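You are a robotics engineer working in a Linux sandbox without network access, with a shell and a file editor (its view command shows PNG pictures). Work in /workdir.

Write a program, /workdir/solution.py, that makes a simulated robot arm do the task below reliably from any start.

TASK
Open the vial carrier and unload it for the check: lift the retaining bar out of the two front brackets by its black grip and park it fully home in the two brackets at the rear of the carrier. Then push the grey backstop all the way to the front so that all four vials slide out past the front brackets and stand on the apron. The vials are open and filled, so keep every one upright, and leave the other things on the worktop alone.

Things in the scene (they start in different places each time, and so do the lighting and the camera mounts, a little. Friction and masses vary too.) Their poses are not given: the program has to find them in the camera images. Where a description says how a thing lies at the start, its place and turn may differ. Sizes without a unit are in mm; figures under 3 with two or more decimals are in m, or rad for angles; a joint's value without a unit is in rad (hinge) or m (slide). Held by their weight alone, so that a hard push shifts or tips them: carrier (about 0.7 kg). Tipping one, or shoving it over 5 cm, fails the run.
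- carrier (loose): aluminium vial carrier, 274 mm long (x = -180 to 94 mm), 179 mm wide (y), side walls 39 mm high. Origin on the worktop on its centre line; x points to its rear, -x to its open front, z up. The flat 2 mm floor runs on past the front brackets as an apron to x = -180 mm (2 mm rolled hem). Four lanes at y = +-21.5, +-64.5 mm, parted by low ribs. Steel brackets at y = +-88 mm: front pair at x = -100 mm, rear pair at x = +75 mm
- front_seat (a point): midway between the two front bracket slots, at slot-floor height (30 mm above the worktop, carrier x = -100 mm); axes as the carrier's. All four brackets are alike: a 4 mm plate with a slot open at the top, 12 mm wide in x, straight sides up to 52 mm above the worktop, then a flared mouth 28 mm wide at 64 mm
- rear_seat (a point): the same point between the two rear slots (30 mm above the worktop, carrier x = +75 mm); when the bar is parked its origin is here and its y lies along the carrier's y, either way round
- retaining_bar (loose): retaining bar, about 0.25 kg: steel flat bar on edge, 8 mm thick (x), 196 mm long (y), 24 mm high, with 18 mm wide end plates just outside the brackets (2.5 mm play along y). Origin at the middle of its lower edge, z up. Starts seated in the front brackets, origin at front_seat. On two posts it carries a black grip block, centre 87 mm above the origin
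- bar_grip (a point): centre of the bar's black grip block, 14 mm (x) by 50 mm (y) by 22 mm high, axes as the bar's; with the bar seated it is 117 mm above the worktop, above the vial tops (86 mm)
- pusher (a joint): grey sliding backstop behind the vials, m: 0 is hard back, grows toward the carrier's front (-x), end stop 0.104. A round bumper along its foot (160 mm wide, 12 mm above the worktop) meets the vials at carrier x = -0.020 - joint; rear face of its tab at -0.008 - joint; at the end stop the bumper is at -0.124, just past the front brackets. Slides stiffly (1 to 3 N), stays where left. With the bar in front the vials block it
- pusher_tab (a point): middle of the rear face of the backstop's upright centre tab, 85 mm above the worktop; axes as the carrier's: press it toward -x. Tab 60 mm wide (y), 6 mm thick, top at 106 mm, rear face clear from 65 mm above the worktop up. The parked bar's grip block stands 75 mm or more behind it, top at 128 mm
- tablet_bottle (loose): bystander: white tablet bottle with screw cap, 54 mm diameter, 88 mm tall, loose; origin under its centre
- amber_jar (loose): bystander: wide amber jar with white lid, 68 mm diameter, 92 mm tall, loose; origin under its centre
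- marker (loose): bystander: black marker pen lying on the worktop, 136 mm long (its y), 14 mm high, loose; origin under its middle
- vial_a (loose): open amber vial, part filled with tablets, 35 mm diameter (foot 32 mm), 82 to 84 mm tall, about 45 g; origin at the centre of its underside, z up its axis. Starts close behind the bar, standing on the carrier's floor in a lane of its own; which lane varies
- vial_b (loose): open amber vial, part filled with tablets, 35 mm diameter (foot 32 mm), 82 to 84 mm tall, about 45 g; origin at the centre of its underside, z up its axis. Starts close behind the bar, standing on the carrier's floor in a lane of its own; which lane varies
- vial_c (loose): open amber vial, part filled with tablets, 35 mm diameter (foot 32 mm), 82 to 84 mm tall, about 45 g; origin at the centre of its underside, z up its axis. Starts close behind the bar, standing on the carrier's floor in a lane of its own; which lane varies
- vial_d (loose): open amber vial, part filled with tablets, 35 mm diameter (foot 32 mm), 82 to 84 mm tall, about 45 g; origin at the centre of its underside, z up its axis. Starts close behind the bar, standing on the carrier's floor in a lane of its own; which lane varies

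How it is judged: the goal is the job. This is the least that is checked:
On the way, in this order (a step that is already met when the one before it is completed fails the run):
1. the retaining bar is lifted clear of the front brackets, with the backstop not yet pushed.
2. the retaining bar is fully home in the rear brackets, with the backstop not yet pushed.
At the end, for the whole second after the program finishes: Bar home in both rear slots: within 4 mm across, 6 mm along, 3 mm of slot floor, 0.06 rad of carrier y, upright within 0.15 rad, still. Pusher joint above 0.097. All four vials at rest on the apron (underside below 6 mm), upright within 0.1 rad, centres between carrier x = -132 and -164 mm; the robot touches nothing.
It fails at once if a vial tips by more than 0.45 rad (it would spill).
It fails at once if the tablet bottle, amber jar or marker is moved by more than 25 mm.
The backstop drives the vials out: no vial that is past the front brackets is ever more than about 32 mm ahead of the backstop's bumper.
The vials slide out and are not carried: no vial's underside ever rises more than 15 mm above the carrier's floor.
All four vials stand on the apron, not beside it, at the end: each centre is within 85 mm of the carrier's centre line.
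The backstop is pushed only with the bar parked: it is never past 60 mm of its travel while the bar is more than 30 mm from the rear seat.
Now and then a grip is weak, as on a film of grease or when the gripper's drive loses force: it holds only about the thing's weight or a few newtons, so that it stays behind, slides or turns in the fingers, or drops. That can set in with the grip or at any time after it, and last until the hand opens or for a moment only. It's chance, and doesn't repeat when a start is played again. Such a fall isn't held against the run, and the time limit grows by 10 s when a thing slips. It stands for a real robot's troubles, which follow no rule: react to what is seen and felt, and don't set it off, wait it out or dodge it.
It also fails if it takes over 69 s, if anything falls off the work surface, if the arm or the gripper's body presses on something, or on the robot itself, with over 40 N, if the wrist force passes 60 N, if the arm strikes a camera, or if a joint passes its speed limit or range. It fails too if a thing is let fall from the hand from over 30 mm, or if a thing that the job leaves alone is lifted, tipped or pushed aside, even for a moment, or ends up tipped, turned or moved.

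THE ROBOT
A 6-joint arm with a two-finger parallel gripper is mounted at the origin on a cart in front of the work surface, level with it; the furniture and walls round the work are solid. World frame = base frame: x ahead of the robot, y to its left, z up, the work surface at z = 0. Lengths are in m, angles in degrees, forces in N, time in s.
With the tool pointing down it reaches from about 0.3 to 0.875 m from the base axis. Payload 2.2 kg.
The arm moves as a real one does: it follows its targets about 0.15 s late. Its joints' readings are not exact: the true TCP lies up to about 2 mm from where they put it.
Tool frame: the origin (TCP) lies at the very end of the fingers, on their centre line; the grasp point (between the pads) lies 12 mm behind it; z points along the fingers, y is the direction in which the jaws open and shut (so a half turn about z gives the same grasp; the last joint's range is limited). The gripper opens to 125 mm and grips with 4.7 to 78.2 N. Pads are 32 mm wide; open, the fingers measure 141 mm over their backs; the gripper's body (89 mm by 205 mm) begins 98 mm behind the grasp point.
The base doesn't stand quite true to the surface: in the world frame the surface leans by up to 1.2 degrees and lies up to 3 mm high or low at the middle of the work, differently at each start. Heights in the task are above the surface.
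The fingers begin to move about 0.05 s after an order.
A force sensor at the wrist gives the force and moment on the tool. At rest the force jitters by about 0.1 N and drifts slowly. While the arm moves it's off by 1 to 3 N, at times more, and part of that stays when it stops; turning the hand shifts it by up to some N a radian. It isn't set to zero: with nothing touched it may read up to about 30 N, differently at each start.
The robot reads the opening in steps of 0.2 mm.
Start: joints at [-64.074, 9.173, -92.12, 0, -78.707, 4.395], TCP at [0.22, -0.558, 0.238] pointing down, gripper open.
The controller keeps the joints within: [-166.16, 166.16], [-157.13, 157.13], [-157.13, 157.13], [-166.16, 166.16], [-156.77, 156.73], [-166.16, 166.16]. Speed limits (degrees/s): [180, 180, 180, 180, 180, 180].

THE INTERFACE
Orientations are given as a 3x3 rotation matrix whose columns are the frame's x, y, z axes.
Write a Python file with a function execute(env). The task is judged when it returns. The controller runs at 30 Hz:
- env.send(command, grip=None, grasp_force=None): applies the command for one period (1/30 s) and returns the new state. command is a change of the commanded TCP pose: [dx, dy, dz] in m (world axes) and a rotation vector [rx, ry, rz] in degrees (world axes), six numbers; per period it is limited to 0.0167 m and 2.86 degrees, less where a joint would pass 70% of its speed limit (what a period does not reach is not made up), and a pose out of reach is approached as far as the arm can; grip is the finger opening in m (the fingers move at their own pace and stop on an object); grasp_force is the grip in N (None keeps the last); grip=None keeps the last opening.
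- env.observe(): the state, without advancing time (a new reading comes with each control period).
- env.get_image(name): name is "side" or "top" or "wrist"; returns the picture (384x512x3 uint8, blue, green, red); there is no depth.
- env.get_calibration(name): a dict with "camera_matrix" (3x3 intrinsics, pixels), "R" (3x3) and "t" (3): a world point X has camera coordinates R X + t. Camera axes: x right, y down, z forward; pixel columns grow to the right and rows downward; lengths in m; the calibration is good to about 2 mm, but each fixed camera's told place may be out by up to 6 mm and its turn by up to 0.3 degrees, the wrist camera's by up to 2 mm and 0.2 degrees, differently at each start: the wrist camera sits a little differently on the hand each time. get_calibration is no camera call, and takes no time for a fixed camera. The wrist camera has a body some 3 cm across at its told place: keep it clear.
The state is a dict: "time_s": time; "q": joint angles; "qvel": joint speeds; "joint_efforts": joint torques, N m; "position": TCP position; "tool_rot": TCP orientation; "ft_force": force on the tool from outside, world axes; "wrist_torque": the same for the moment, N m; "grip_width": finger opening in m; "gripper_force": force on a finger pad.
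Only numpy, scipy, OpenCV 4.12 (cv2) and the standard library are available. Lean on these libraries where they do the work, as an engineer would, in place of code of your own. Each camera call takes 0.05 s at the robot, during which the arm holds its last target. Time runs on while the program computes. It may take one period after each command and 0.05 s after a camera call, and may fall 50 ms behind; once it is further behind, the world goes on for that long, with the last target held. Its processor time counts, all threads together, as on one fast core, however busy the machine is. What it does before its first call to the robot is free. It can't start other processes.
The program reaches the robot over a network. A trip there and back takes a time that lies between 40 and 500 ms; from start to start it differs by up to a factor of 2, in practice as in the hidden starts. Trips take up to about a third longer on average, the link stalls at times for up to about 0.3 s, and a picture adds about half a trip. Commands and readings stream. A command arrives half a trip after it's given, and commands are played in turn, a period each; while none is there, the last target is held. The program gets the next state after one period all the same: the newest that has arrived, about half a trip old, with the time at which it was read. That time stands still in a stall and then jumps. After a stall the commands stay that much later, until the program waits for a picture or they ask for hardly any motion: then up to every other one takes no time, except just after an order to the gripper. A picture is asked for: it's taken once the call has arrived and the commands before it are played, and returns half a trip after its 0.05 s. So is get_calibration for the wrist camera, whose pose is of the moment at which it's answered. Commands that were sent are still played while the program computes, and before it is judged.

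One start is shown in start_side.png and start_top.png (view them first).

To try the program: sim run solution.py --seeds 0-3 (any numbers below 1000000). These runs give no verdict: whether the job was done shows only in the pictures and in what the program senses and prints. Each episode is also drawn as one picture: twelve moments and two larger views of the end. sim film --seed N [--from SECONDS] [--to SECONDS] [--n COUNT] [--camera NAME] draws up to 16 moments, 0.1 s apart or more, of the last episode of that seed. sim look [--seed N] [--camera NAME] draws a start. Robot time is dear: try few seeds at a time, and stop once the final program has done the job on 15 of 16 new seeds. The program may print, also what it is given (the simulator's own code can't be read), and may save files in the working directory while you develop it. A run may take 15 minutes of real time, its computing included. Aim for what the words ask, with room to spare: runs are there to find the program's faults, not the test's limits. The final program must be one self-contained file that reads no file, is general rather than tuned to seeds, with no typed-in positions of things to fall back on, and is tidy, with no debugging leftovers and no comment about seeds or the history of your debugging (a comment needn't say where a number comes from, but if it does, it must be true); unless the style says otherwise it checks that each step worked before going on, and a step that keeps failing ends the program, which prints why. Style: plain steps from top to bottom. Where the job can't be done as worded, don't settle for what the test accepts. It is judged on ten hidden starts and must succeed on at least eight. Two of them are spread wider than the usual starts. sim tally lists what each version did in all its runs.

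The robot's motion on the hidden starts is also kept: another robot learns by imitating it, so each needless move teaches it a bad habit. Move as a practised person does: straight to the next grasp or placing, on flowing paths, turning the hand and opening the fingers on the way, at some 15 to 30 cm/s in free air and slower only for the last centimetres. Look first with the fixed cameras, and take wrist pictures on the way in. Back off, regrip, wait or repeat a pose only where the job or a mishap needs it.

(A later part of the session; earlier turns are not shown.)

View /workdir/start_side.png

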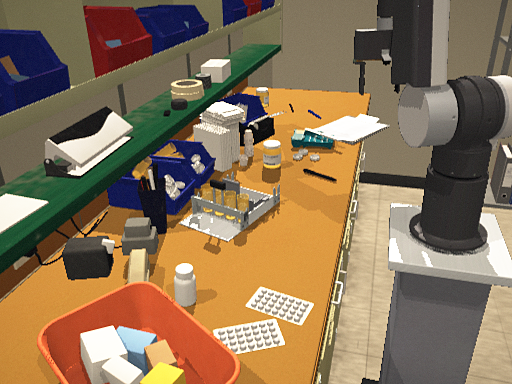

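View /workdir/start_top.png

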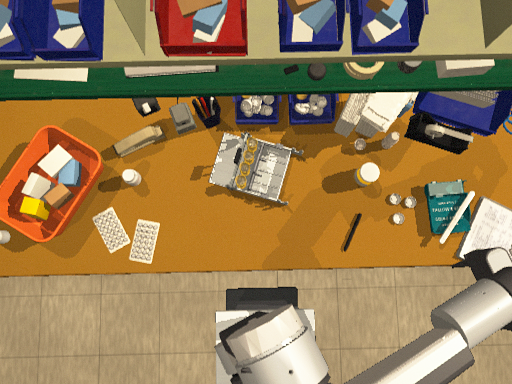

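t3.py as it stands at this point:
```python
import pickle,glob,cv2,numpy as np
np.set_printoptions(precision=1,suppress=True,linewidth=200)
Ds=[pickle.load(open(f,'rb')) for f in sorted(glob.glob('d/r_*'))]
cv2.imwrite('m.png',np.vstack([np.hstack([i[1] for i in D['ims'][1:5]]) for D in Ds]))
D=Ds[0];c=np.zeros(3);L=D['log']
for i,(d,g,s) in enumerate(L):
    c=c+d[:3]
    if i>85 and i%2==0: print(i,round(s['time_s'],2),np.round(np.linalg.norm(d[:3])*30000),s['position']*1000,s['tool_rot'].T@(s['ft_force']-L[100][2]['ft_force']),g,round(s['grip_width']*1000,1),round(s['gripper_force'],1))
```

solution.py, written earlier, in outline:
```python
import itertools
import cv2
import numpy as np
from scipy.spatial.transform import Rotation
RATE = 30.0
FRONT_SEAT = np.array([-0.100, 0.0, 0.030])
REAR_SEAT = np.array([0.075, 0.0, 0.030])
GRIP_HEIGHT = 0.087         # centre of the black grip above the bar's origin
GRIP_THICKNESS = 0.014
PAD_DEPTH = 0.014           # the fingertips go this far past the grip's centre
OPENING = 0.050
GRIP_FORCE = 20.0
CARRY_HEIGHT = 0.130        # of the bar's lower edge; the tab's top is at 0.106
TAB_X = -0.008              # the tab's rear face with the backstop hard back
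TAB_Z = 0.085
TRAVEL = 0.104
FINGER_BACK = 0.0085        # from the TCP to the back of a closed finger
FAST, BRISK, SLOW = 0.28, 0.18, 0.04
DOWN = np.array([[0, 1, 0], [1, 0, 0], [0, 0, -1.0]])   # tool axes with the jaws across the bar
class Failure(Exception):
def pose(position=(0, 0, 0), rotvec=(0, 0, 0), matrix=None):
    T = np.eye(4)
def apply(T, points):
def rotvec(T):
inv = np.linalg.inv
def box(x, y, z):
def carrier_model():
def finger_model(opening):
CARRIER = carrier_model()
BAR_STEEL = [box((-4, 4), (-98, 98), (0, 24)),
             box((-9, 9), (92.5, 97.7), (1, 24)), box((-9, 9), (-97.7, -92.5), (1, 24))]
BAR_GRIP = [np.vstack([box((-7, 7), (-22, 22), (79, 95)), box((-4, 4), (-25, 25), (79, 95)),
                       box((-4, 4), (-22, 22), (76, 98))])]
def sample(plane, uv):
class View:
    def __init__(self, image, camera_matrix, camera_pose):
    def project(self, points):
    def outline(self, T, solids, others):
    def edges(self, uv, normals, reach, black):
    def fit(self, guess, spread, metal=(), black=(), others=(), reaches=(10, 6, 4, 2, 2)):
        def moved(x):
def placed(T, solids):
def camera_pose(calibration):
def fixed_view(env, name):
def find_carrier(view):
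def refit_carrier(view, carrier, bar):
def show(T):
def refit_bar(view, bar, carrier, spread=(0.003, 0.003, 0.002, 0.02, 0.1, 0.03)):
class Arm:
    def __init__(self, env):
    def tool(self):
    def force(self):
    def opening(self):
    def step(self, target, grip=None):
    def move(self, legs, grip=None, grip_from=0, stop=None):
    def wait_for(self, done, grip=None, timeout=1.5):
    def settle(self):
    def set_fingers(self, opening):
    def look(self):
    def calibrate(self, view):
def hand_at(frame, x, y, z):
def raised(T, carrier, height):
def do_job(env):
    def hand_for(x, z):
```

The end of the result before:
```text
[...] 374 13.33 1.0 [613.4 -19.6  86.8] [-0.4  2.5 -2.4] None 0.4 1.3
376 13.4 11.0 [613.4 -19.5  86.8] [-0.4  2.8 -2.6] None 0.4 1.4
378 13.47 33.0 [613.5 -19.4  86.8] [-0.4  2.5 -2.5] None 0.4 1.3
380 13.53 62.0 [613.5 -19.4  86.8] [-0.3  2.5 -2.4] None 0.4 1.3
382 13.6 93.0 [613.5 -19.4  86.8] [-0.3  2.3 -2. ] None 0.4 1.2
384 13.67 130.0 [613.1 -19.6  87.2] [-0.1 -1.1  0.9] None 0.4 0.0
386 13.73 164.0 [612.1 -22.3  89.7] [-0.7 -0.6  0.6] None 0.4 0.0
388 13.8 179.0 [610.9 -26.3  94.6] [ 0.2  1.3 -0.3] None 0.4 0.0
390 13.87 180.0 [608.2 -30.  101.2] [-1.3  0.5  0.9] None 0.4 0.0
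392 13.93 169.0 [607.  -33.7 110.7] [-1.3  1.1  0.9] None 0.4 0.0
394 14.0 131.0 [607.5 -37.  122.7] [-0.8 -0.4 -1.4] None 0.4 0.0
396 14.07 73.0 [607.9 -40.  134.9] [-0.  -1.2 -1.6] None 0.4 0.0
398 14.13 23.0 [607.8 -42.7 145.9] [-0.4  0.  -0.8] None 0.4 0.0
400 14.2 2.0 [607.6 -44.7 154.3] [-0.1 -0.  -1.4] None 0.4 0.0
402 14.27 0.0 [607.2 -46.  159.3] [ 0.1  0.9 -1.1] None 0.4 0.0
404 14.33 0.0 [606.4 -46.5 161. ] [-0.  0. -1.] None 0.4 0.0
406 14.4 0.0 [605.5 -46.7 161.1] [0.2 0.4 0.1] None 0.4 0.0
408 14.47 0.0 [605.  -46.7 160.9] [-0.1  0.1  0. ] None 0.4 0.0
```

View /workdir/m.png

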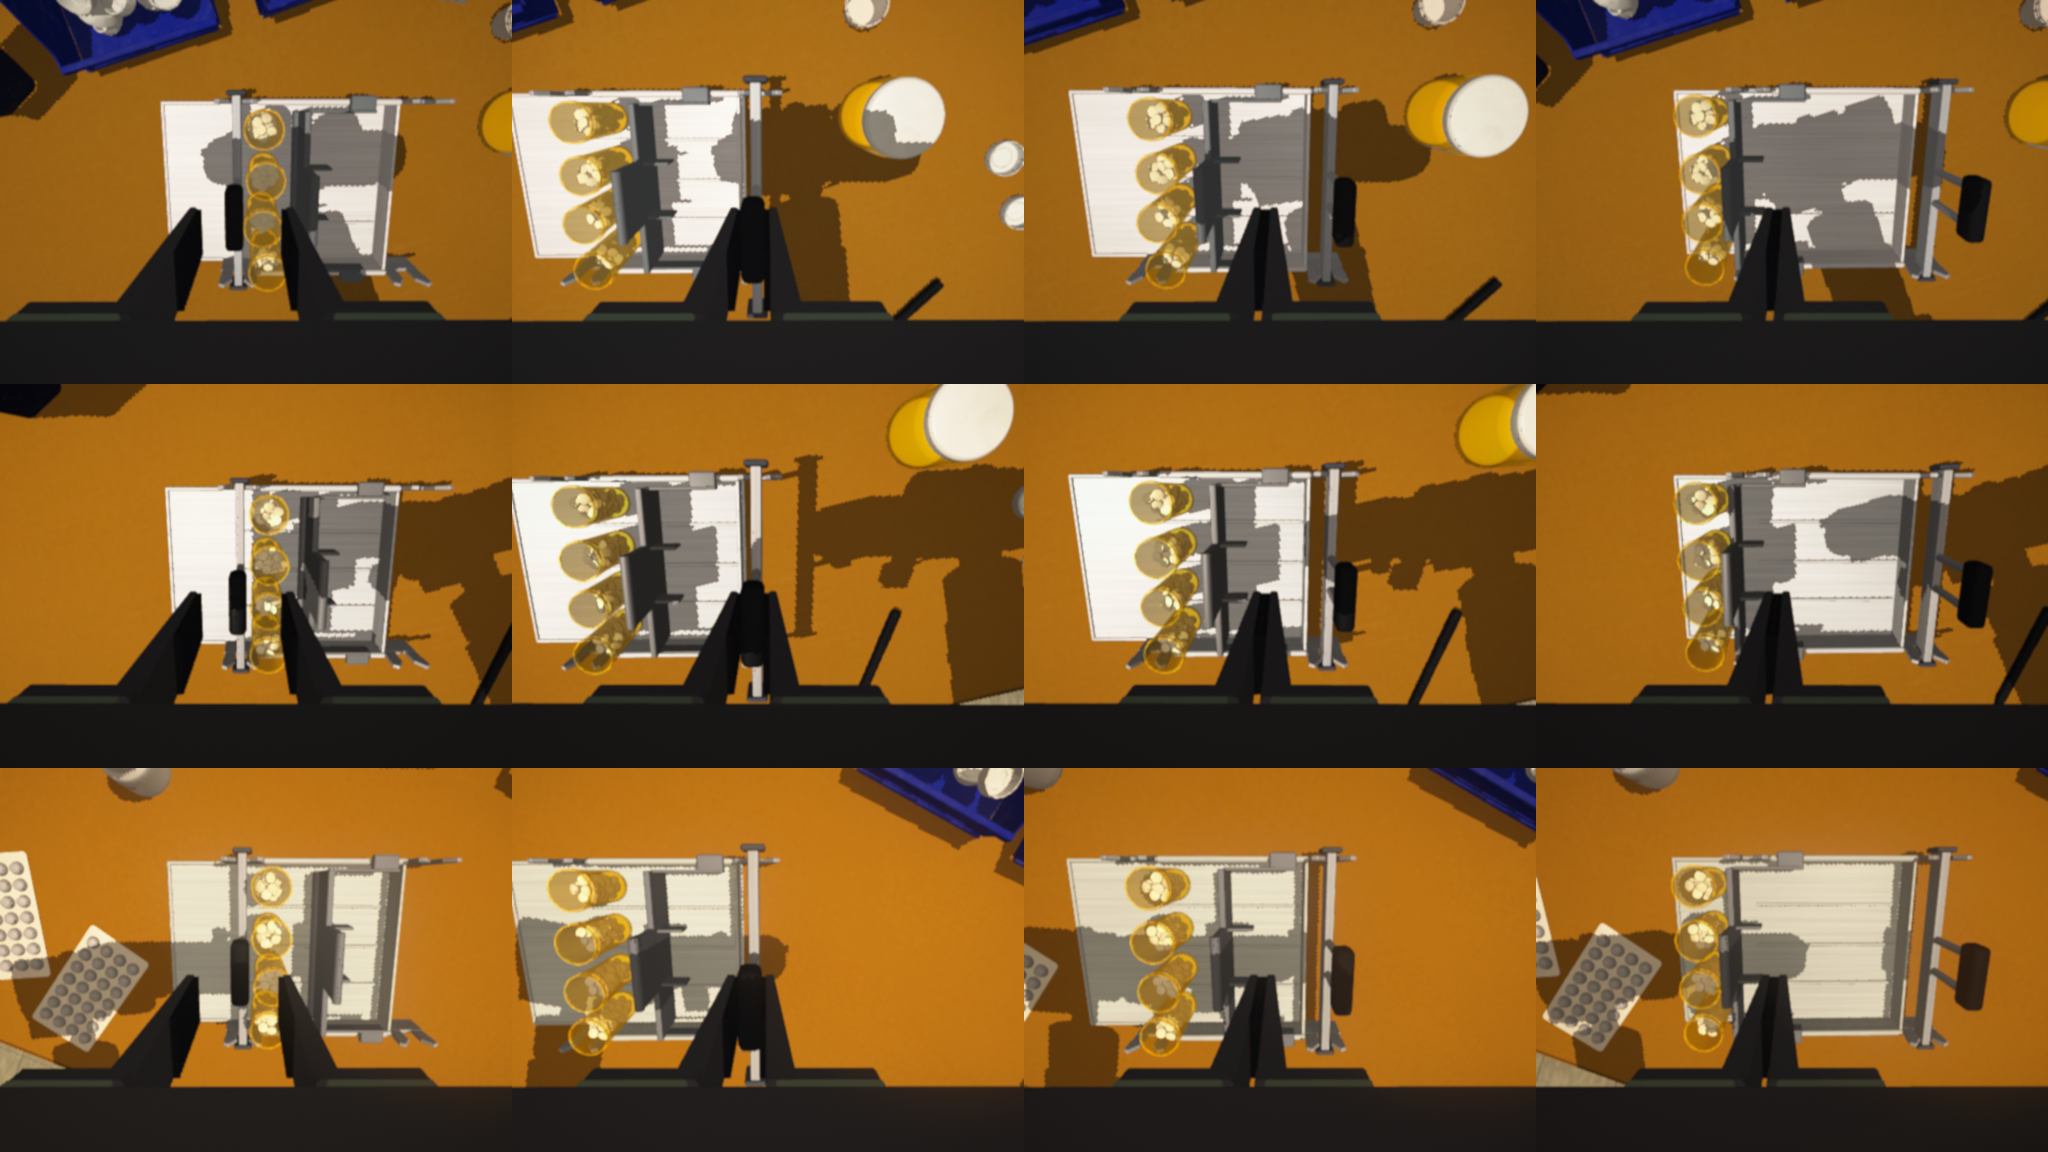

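```bash
cd /workdir; cat > t3.py <<'E'
from solution import *
import pickle,glob
np.set_printoptions(precision=1,suppress=True,linewidth=200)
Ds=[pickle.load(open(f,'rb')) for f in sorted(glob.glob('d/r_*'))]
O=[]
def draw(v,items,k=4):
    o=cv2.resize(v.image,None,fx=k,fy=k,interpolation=cv2.INTER_CUBIC)
    for T,S,col in items:
        P,N=v.outline(T,S,())
        for p in v.project(apply(T,P)): cv2.circle(o,tuple(np.round((p+.5)*k-.5).astype(int)),2,col,-1)
    return o
for D in Ds:
    V=[View(*v) for v in D['views']];c=find_carrier(V[0]);c=refit_carrier(V[2],c,c@pose(FRONT_SEAT))
    sp=(.01,.01,.0003,.001,.001,.1)
    for v in V[3:]:
        c2,m=v.fit(c,sp,CARRIER,others=placed(c@pose(REAR_SEAT),BAR_STEEL));print(show(inv(c)@c2),m)
        b,m=refit_bar(v,c2@pose(REAR_SEAT),c2)
        j=.104 if v is V[-1] else .02
        O.append(draw(v,[(c2,CARRIER,(255,0,0)),(b,BAR_STEEL+BAR_GRIP,(0,255,0)),(c2@pose((-j,0,0)),[box((-14,-8),(-30,30),(60,106)),box((-14,-8),(-80,80),(6,60))],(0,0,255))]))
    L=D['log'];P=np.array([apply(inv(c),s['position']) for _,_,s in L])*1000;F=np.array([c[:3,:3].T@s['ft_force'] for _,_,s in L]);G=[s['gripper_force'] for _,_,s in L]
    i0=[i for i in range(len(L)) if P[i,2]<90][0]
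    for i in range(i0,len(L)):
        if P[i,2]<88 and (P[i,0]>-25 or P[i,0]<-93): print('   ',P[i],F[i]-F[i0-20],round(G[i],2))
cv2.imwrite('a.png',np.vstack([O[1][240:1200,100:1600],O[2][240:1200,400:1900]]))
E
python3 t3.py
```

View /workdir/a.png

```text
  carrier [ 581.3 -120.9    4.    -0.2    0.3 -108.1] 0.75
[ 0.6 -1.   0.1 -0.  -0.   0.3] 0.6215384615384615
  bar [72.7  4.2 30.3  0.  -4.1  0. ] 0.44
[ 0.4 -0.6  0.3 -0.   0.   0.3] 0.6228070175438597
  bar [74.3 -0.7 28.1 -0.1  0.5  0. ] 0.81
[-5.5 -0.3  0.5 -0.   0.   0.4] 0.7010309278350515
  bar [74.2 -0.6 29.   0.2  0.4  0.2] 0.91
    [11.7 -2.3 87.4] [ 0.3  0.1 -1.8] 0.0
    [10.1 -2.  86. ] [ 0.7  0.2 -0.8] 0.0
    [ 8.3 -1.6 85.2] [-0.1  0.3 -1.2] 0.0
    [ 6.3 -1.1 85. ] [ 0.7  0.5 -0.6] 0.0
    [ 4.4 -0.9 84.8] [0.5 0.2 0.1] 0.0
    [ 2.4 -1.  84.6] [-0.2 -0.9 -0.2] 0.0
    [ 0.4 -1.3 84.3] [-0.5 -0.9 -0.6] 0.0
    [-1.5 -1.7 83.9] [-0.7 -0.9 -0.2] 0.0
    [-3.4 -1.8 83.7] [ 0.1 -0.7 -0. ] 0.0
    [-5.4 -1.7 83.7] [ 0.7 -0.5  0. ] 0.0
    [-7.4 -1.4 83.9] [ 0.3 -0.7 -0.3] 0.0
    [-9.4 -1.2 84. ] [ 0.3 -0.2 -0.2] 0.0
    [-11.5  -1.   84.1] [ 0.3  0.1 -0.3] 0.0
    [-13.4  -0.9  84.1] [ 0.3  0.3 -1. ] 0.0
    [-15.4  -0.8  84.1] [ 0.2 -0.  -1.1] 0.0
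    [-17.4  -0.7  84. ] [ 0.1 -0.1 -1.6] 0.0
    [-19.4  -0.6  84. ] [ 0.4 -0.2 -0.4] 0.0
    [-21.3  -0.6  83.9] [-0.7 -0.3 -0.8] 1.34
    [-23.   -0.6  83.9] [ 1.7 -0.6  0.8] 0.76
    [-24.7  -0.6  84. ] [ 2.3 -0.8  1.9] 0.76
    [-94.6  -1.2  82.8] [1.1 0.  1.3] 0.86
    [-96.   -1.3  82.7] [ 1.4 -0.   1.7] 0.85
    [-97.3  -1.3  82.7] [1.4 0.2 1.3] 0.84
    [-98.3  -1.3  82.7] [1.3 0.3 1.2] 0.9
    [-99.3  -1.3  82.7] [1.5 0.4 1.3] 0.84
    [-100.2   -1.3   82.7] [1.7 0.7 1.9] 0.85
    [-100.9   -1.3   82.7] [3.1 0.7 1.6] 1.08
    [-101.6   -1.5   82.7] [2.6 0.2 2.3] 1.3
    [-102.3   -1.6   82.7] [2.3 0.2 2.1] 1.33
    [-103.1   -1.6   82.7] [ 1.9 -0.1  2.1] 1.31
    [-103.9   -1.5   82.8] [ 2.1 -0.3  2.5] 1.22
    [-104.6   -1.5   82.7] [ 2.  -0.4  2.6] 1.25
    [-105.2   -1.4   82.8] [ 1.9 -0.3  2.5] 1.18
    [-105.6   -1.4   82.7] [ 2.  -0.2  2. ] 1.25
    [-105.9   -1.4   82.7] [ 2.1 -0.6  2.2] 1.28
    [-106.2   -1.4   82.7] [ 2.4 -0.1  2. ] 1.26
    [-106.3   -1.4   82.8] [ 2.3 -0.3  2.3] 1.27
    [-106.4   -1.4   82.7] [ 2.3 -0.4  2.3] 1.3
    [-106.4   -1.4   82.7] [ 2.6 -0.3  2.4] 1.36
    [-106.5   -1.4   82.7] [ 2.4 -0.6  2.6] 1.3
    [-106.5   -1.4   82.7] [ 2.3 -0.4  2.4] 1.31
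    [-106.5   -1.4   82.7] [ 2.4 -0.3  2.3] 1.31
    [-106.5   -1.4   82.7] [ 2.3 -0.3  2.3] 1.28
    [-106.5   -1.4   82.7] [ 2.4 -0.6  2.4] 1.28
    [-106.5   -1.4   82.7] [ 2.1 -0.3  1.9] 1.24
    [-106.5   -1.4   82.8] [ 0.7  0.1 -0.5] 0.5
    [-106.2   -1.6   83.1] [-1.2 -0.2 -1.1] 0.0
    [-105.1   -1.8   84.1] [-1.  -0.4 -1.4] 0.0
    [-103.4   -1.8   85.7] [-0.7 -0.7 -0.8] 0.0
    [-101.3   -1.7   87.9] [-0.1 -0.2  0.4] 0.0
  carrier [ 526.7  -84.5    0.6   -0.1    0.2 -104.7] 0.77
[ 1.2 -1.8 -0.3  0.  -0.   0.6] 0.6404833836858006
  bar [72.4  4.6 30.3  0.1 -2.9 -0.4] 0.44
[ 1.  -1.5  0.1  0.   0.   0.5] 0.6397694524495677
  bar [74.9 -0.8 28.1 -0.1  0.3 -0.1] 0.81
[-4.9 -2.2  0.3 -0.  -0.   0.6] 0.7150127226463104
  bar [75.  -0.4 29.1  0.3  0.3  0.1] 0.92
    [11.5 -3.1 86.2] [ 0.  -0.6 -0.9] 0.0
    [ 9.4 -2.7 84.8] [ 0.7 -0.8 -1.4] 0.0
    [ 7.5 -2.2 84.4] [ 0.9  0.2 -0.7] 0.0
    [ 5.6 -1.7 84.2] [0.5 0.6 0.4] 0.0
    [ 3.6 -1.6 84.1] [-0.8  0.8  0.5] 0.0
    [ 2.1 -1.7 83.9] [-0.2  0.4  0.4] 0.0
    [ 0.2 -2.  83.6] [ 0.2 -0.  -0.3] 0.0
    [-2.3 -2.3 83.3] [-0.   0.3 -0.3] 0.0
    [-4.2 -2.6 83.1] [ 0.2  0.2 -0.4] 0.0
    [-6.2 -2.7 83. ] [ 0.1 -0.2 -0.3] 0.0
    [-8.1 -2.6 82.9] [-0.3 -0.2 -0.7] 0.0
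    [-10.2  -2.4  83. ] [-0.3  0.1 -0.5] 0.0
    [-12.2  -2.2  83.1] [-0.4  0.1 -0. ] 0.0
    [-14.2  -2.   83.2] [-0.6  0.2  0.2] 0.0
    [-15.8  -2.   83.2] [1.6 0.  0.9] 0.75
    [-17.6  -2.   83.2] [ 1.7 -0.9  1.4] 0.74
    [-19.6  -2.   83.2] [ 2.3 -0.4  1.8] 0.79
    [-21.7  -2.   83.2] [ 1.8 -0.2  1.5] 0.77
    [-23.2  -1.9  83.2] [ 1.8 -0.7  1.5] 0.76
    [-93.5  -2.3  82.1] [1.2 0.9 1.5] 0.87
    [-95.   -2.3  82.1] [0.9 1.1 1.8] 0.86
    [-96.3  -2.4  82. ] [1.1 0.8 1.8] 0.85
    [-97.5  -2.4  82. ] [1.3 1.1 2. ] 0.84
    [-98.3  -2.5  82. ] [1.8 1.3 1.5] 0.84
    [-99.5  -2.5  82. ] [1.3 1.  1.8] 0.85
    [-100.3   -2.5   82. ] [0.6 0.8 1.9] 0.85
    [-100.9   -2.5   82. ] [2.9 0.6 2.3] 1.44
    [-101.5   -2.8   82. ] [3.  0.5 2.6] 1.64
    [-102.1   -2.9   81.9] [3.2 0.8 1.6] 1.41
    [-102.8   -3.1   81.8] [2.4 0.9 1.9] 1.67
    [-103.7   -3.1   81.8] [ 2.9 -0.   0.8] 1.17
    [-104.4   -3.1   81.6] [2.7 0.5 1.2] 0.86
    [-104.9   -3.2   81.5] [2.1 0.5 0.8] 1.77
    [-105.3   -3.3   81.5] [1.7 0.2 0.2] 1.7
    [-105.6   -3.4   81.4] [ 1.8 -0.1  0.2] 1.76
    [-105.8   -3.4   81.4] [2.3 0.1 0.1] 1.74
    [-105.9   -3.4   81.4] [2.1 0.4 0. ] 1.74
    [-106.    -3.4   81.4] [ 2.1  0.3 -0.2] 1.7
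    [-106.    -3.4   81.5] [2.8 0.2 0.2] 0.91
    [-106.1   -3.4   81.5] [2.5 0.1 0.1] 1.01
    [-106.1   -3.3   81.5] [ 1.8  0.1 -0.6] 1.67
    [-106.1   -3.3   81.5] [3.  0.1 0.2] 0.88
    [-106.2   -3.3   81.6] [2.6 0.  0.3] 0.87
    [-106.2   -3.3   81.6] [ 2.   0.2 -0.4] 1.14
    [-106.2   -3.2   81.6] [ 2.1  0.3 -0.1] 1.01
    [-106.1   -3.2   81.7] [ 0.7  0.5 -1.6] 0.52
    [-106.    -3.2   82.1] [-1.2 -0.4 -0.8] 0.0
    [-105.4   -3.1   82.8] [-0.8 -0.3 -0.8] 0.0
    [-104.    -2.7   84.3] [-0.3  0.  -0.7] 0.0
    [-101.7   -2.5   86.7] [-0.3  1.4 -0.1] 0.0
  carrier [544.4 162.    2.3  -1.1   0.2 -65.3] 0.8
[ 0.5 -0.7  0.  -0.  -0.   0.2] 0.6613924050632911
  bar [72.5  4.  30.3  0.2 -2.7  0. ] 0.43
[ 0.3 -0.5  0.3 -0.   0.   0.2] 0.6443148688046647
  bar [74.8 -0.7 28.5 -0.4  0.6  0.1] 0.76
[-5.5  0.   0.4 -0.   0.   0.2] 0.6692506459948321
  bar [74.9 -0.5 29.1  0.1  0.4  0.2] 0.86
    [11.  -2.6 87.2] [-0.8 -0.1 -1. ] 0.0
    [ 9.5 -2.3 85.7] [-0.6  0.2 -1.6] 0.0
    [ 7.8 -1.8 85.1] [ 0.   0.3 -0.4] 0.0
    [ 6.  -1.3 84.9] [ 0.6  0.3 -0.5] 0.0
    [ 4.1 -0.7 84.8] [ 0.  -0.3 -0.1] 0.0
    [ 2.1 -0.3 84.7] [0.3 0.5 0.8] 0.0
    [ 0.2 -0.2 84.4] [0.3 0.2 0.1] 0.0
    [-1.8 -0.5 84.1] [-0.7 -0.2  0.3] 0.0
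    [-3.8 -0.6 84. ] [-0.7 -0.6  0.6] 0.0
    [-5.8 -0.6 84. ] [-0.2 -0.4  0.3] 0.0
    [-7.4 -0.6 84. ] [1.8 0.2 0. ] 0.72
    [-9.2 -0.6 84. ] [0.6 0.  0.2] 0.69
    [-11.1  -0.6  84. ] [ 1.5 -0.1  0.7] 0.74
    [-13.1  -0.6  84. ] [1.3 0.  0.9] 0.72
    [-15.1  -0.6  84. ] [ 1.  -0.5  1.5] 0.72
    [-17.   -0.6  84.1] [ 1.6 -0.7  1.2] 0.74
    [-19.   -0.6  84.1] [ 1.5 -1.1  1.4] 0.74
    [-20.9  -0.6  84.1] [ 1.5 -0.3  1.1] 0.76
    [-22.9  -0.6  84.1] [ 1.2 -0.2  1.5] 0.77
    [-24.9  -0.6  84.1] [ 1.6 -0.1  1.1] 0.78
    [-93.1  -1.   83.1] [1.5 0.6 1.8] 0.9
    [-94.8  -1.1  83. ] [1.3 0.7 1.7] 0.88
    [-96.2  -1.2  82.8] [1.4 0.5 1.8] 0.86
    [-97.4  -1.3  82.7] [0.8 0.7 1.7] 0.86
    [-98.5  -1.5  82.5] [1.1 0.6 1.5] 0.85
    [-99.5  -1.6  82.3] [1.4 1.  2.5] 0.85
    [-100.4   -1.7   82.2] [1.4 0.9 2.2] 0.86
    [-101.1   -1.8   82.1] [1.4 0.5 2.5] 1.8
    [-101.6   -1.8   82.1] [3.4 0.2 2.9] 1.71
    [-102.3   -2.    82.1] [ 2.9 -0.   3.3] 1.61
    [-103.    -1.9   82.1] [ 3.3 -0.6  3.4] 1.77
    [-103.9   -1.8   82.1] [ 2.1 -0.5  3. ] 1.45
    [-104.6   -1.8   82.1] [ 2.3 -0.2  3. ] 1.52
    [-105.2   -1.7   82.1] [ 2.  -0.2  2.4] 1.43
    [-105.7   -1.7   82.2] [ 1.8 -0.2  2.2] 1.51
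    [-106.    -1.6   82.2] [ 1.9 -0.3  1.9] 1.48
    [-106.3   -1.6   82.2] [ 2.1 -0.4  2.2] 1.43
    [-106.5   -1.6   82.2] [ 2.1 -0.5  2.1] 1.43
    [-106.6   -1.6   82.2] [ 2.3 -0.2  1.9] 1.45
    [-106.7   -1.6   82.2] [ 2.6 -0.3  1.9] 1.43
    [-106.7   -1.6   82.2] [ 2.4 -0.3  1.9] 1.43
    [-106.8   -1.5   82.2] [ 2.4 -0.1  1.8] 1.43
    [-106.8   -1.5   82.2] [ 2.1 -0.4  1.6] 1.39
    [-106.8   -1.5   82.2] [ 2.2 -0.3  1.6] 1.36
    [-106.8   -1.5   82.2] [ 2.2 -0.5  1.3] 1.36
    [-106.8   -1.5   82.2] [ 2.2 -0.3  1.1] 1.33
    [-106.9   -1.5   82.2] [ 1.6 -0.2  0.5] 1.13
    [-106.8   -1.6   82.2] [-0.1  0.5 -0.5] 0.3
    [-106.4   -1.9   82.5] [-1.5 -0.  -0.9] 0.0
    [-105.1   -2.4   83.2] [-1.1 -0.5 -0.8] 0.0
    [-103.3   -2.7   84.6] [ 0.1 -0.1 -0.4] 0.0
    [-101.3   -2.7   86.6] [ 0.7 -0.2 -1.1] 0.0
```

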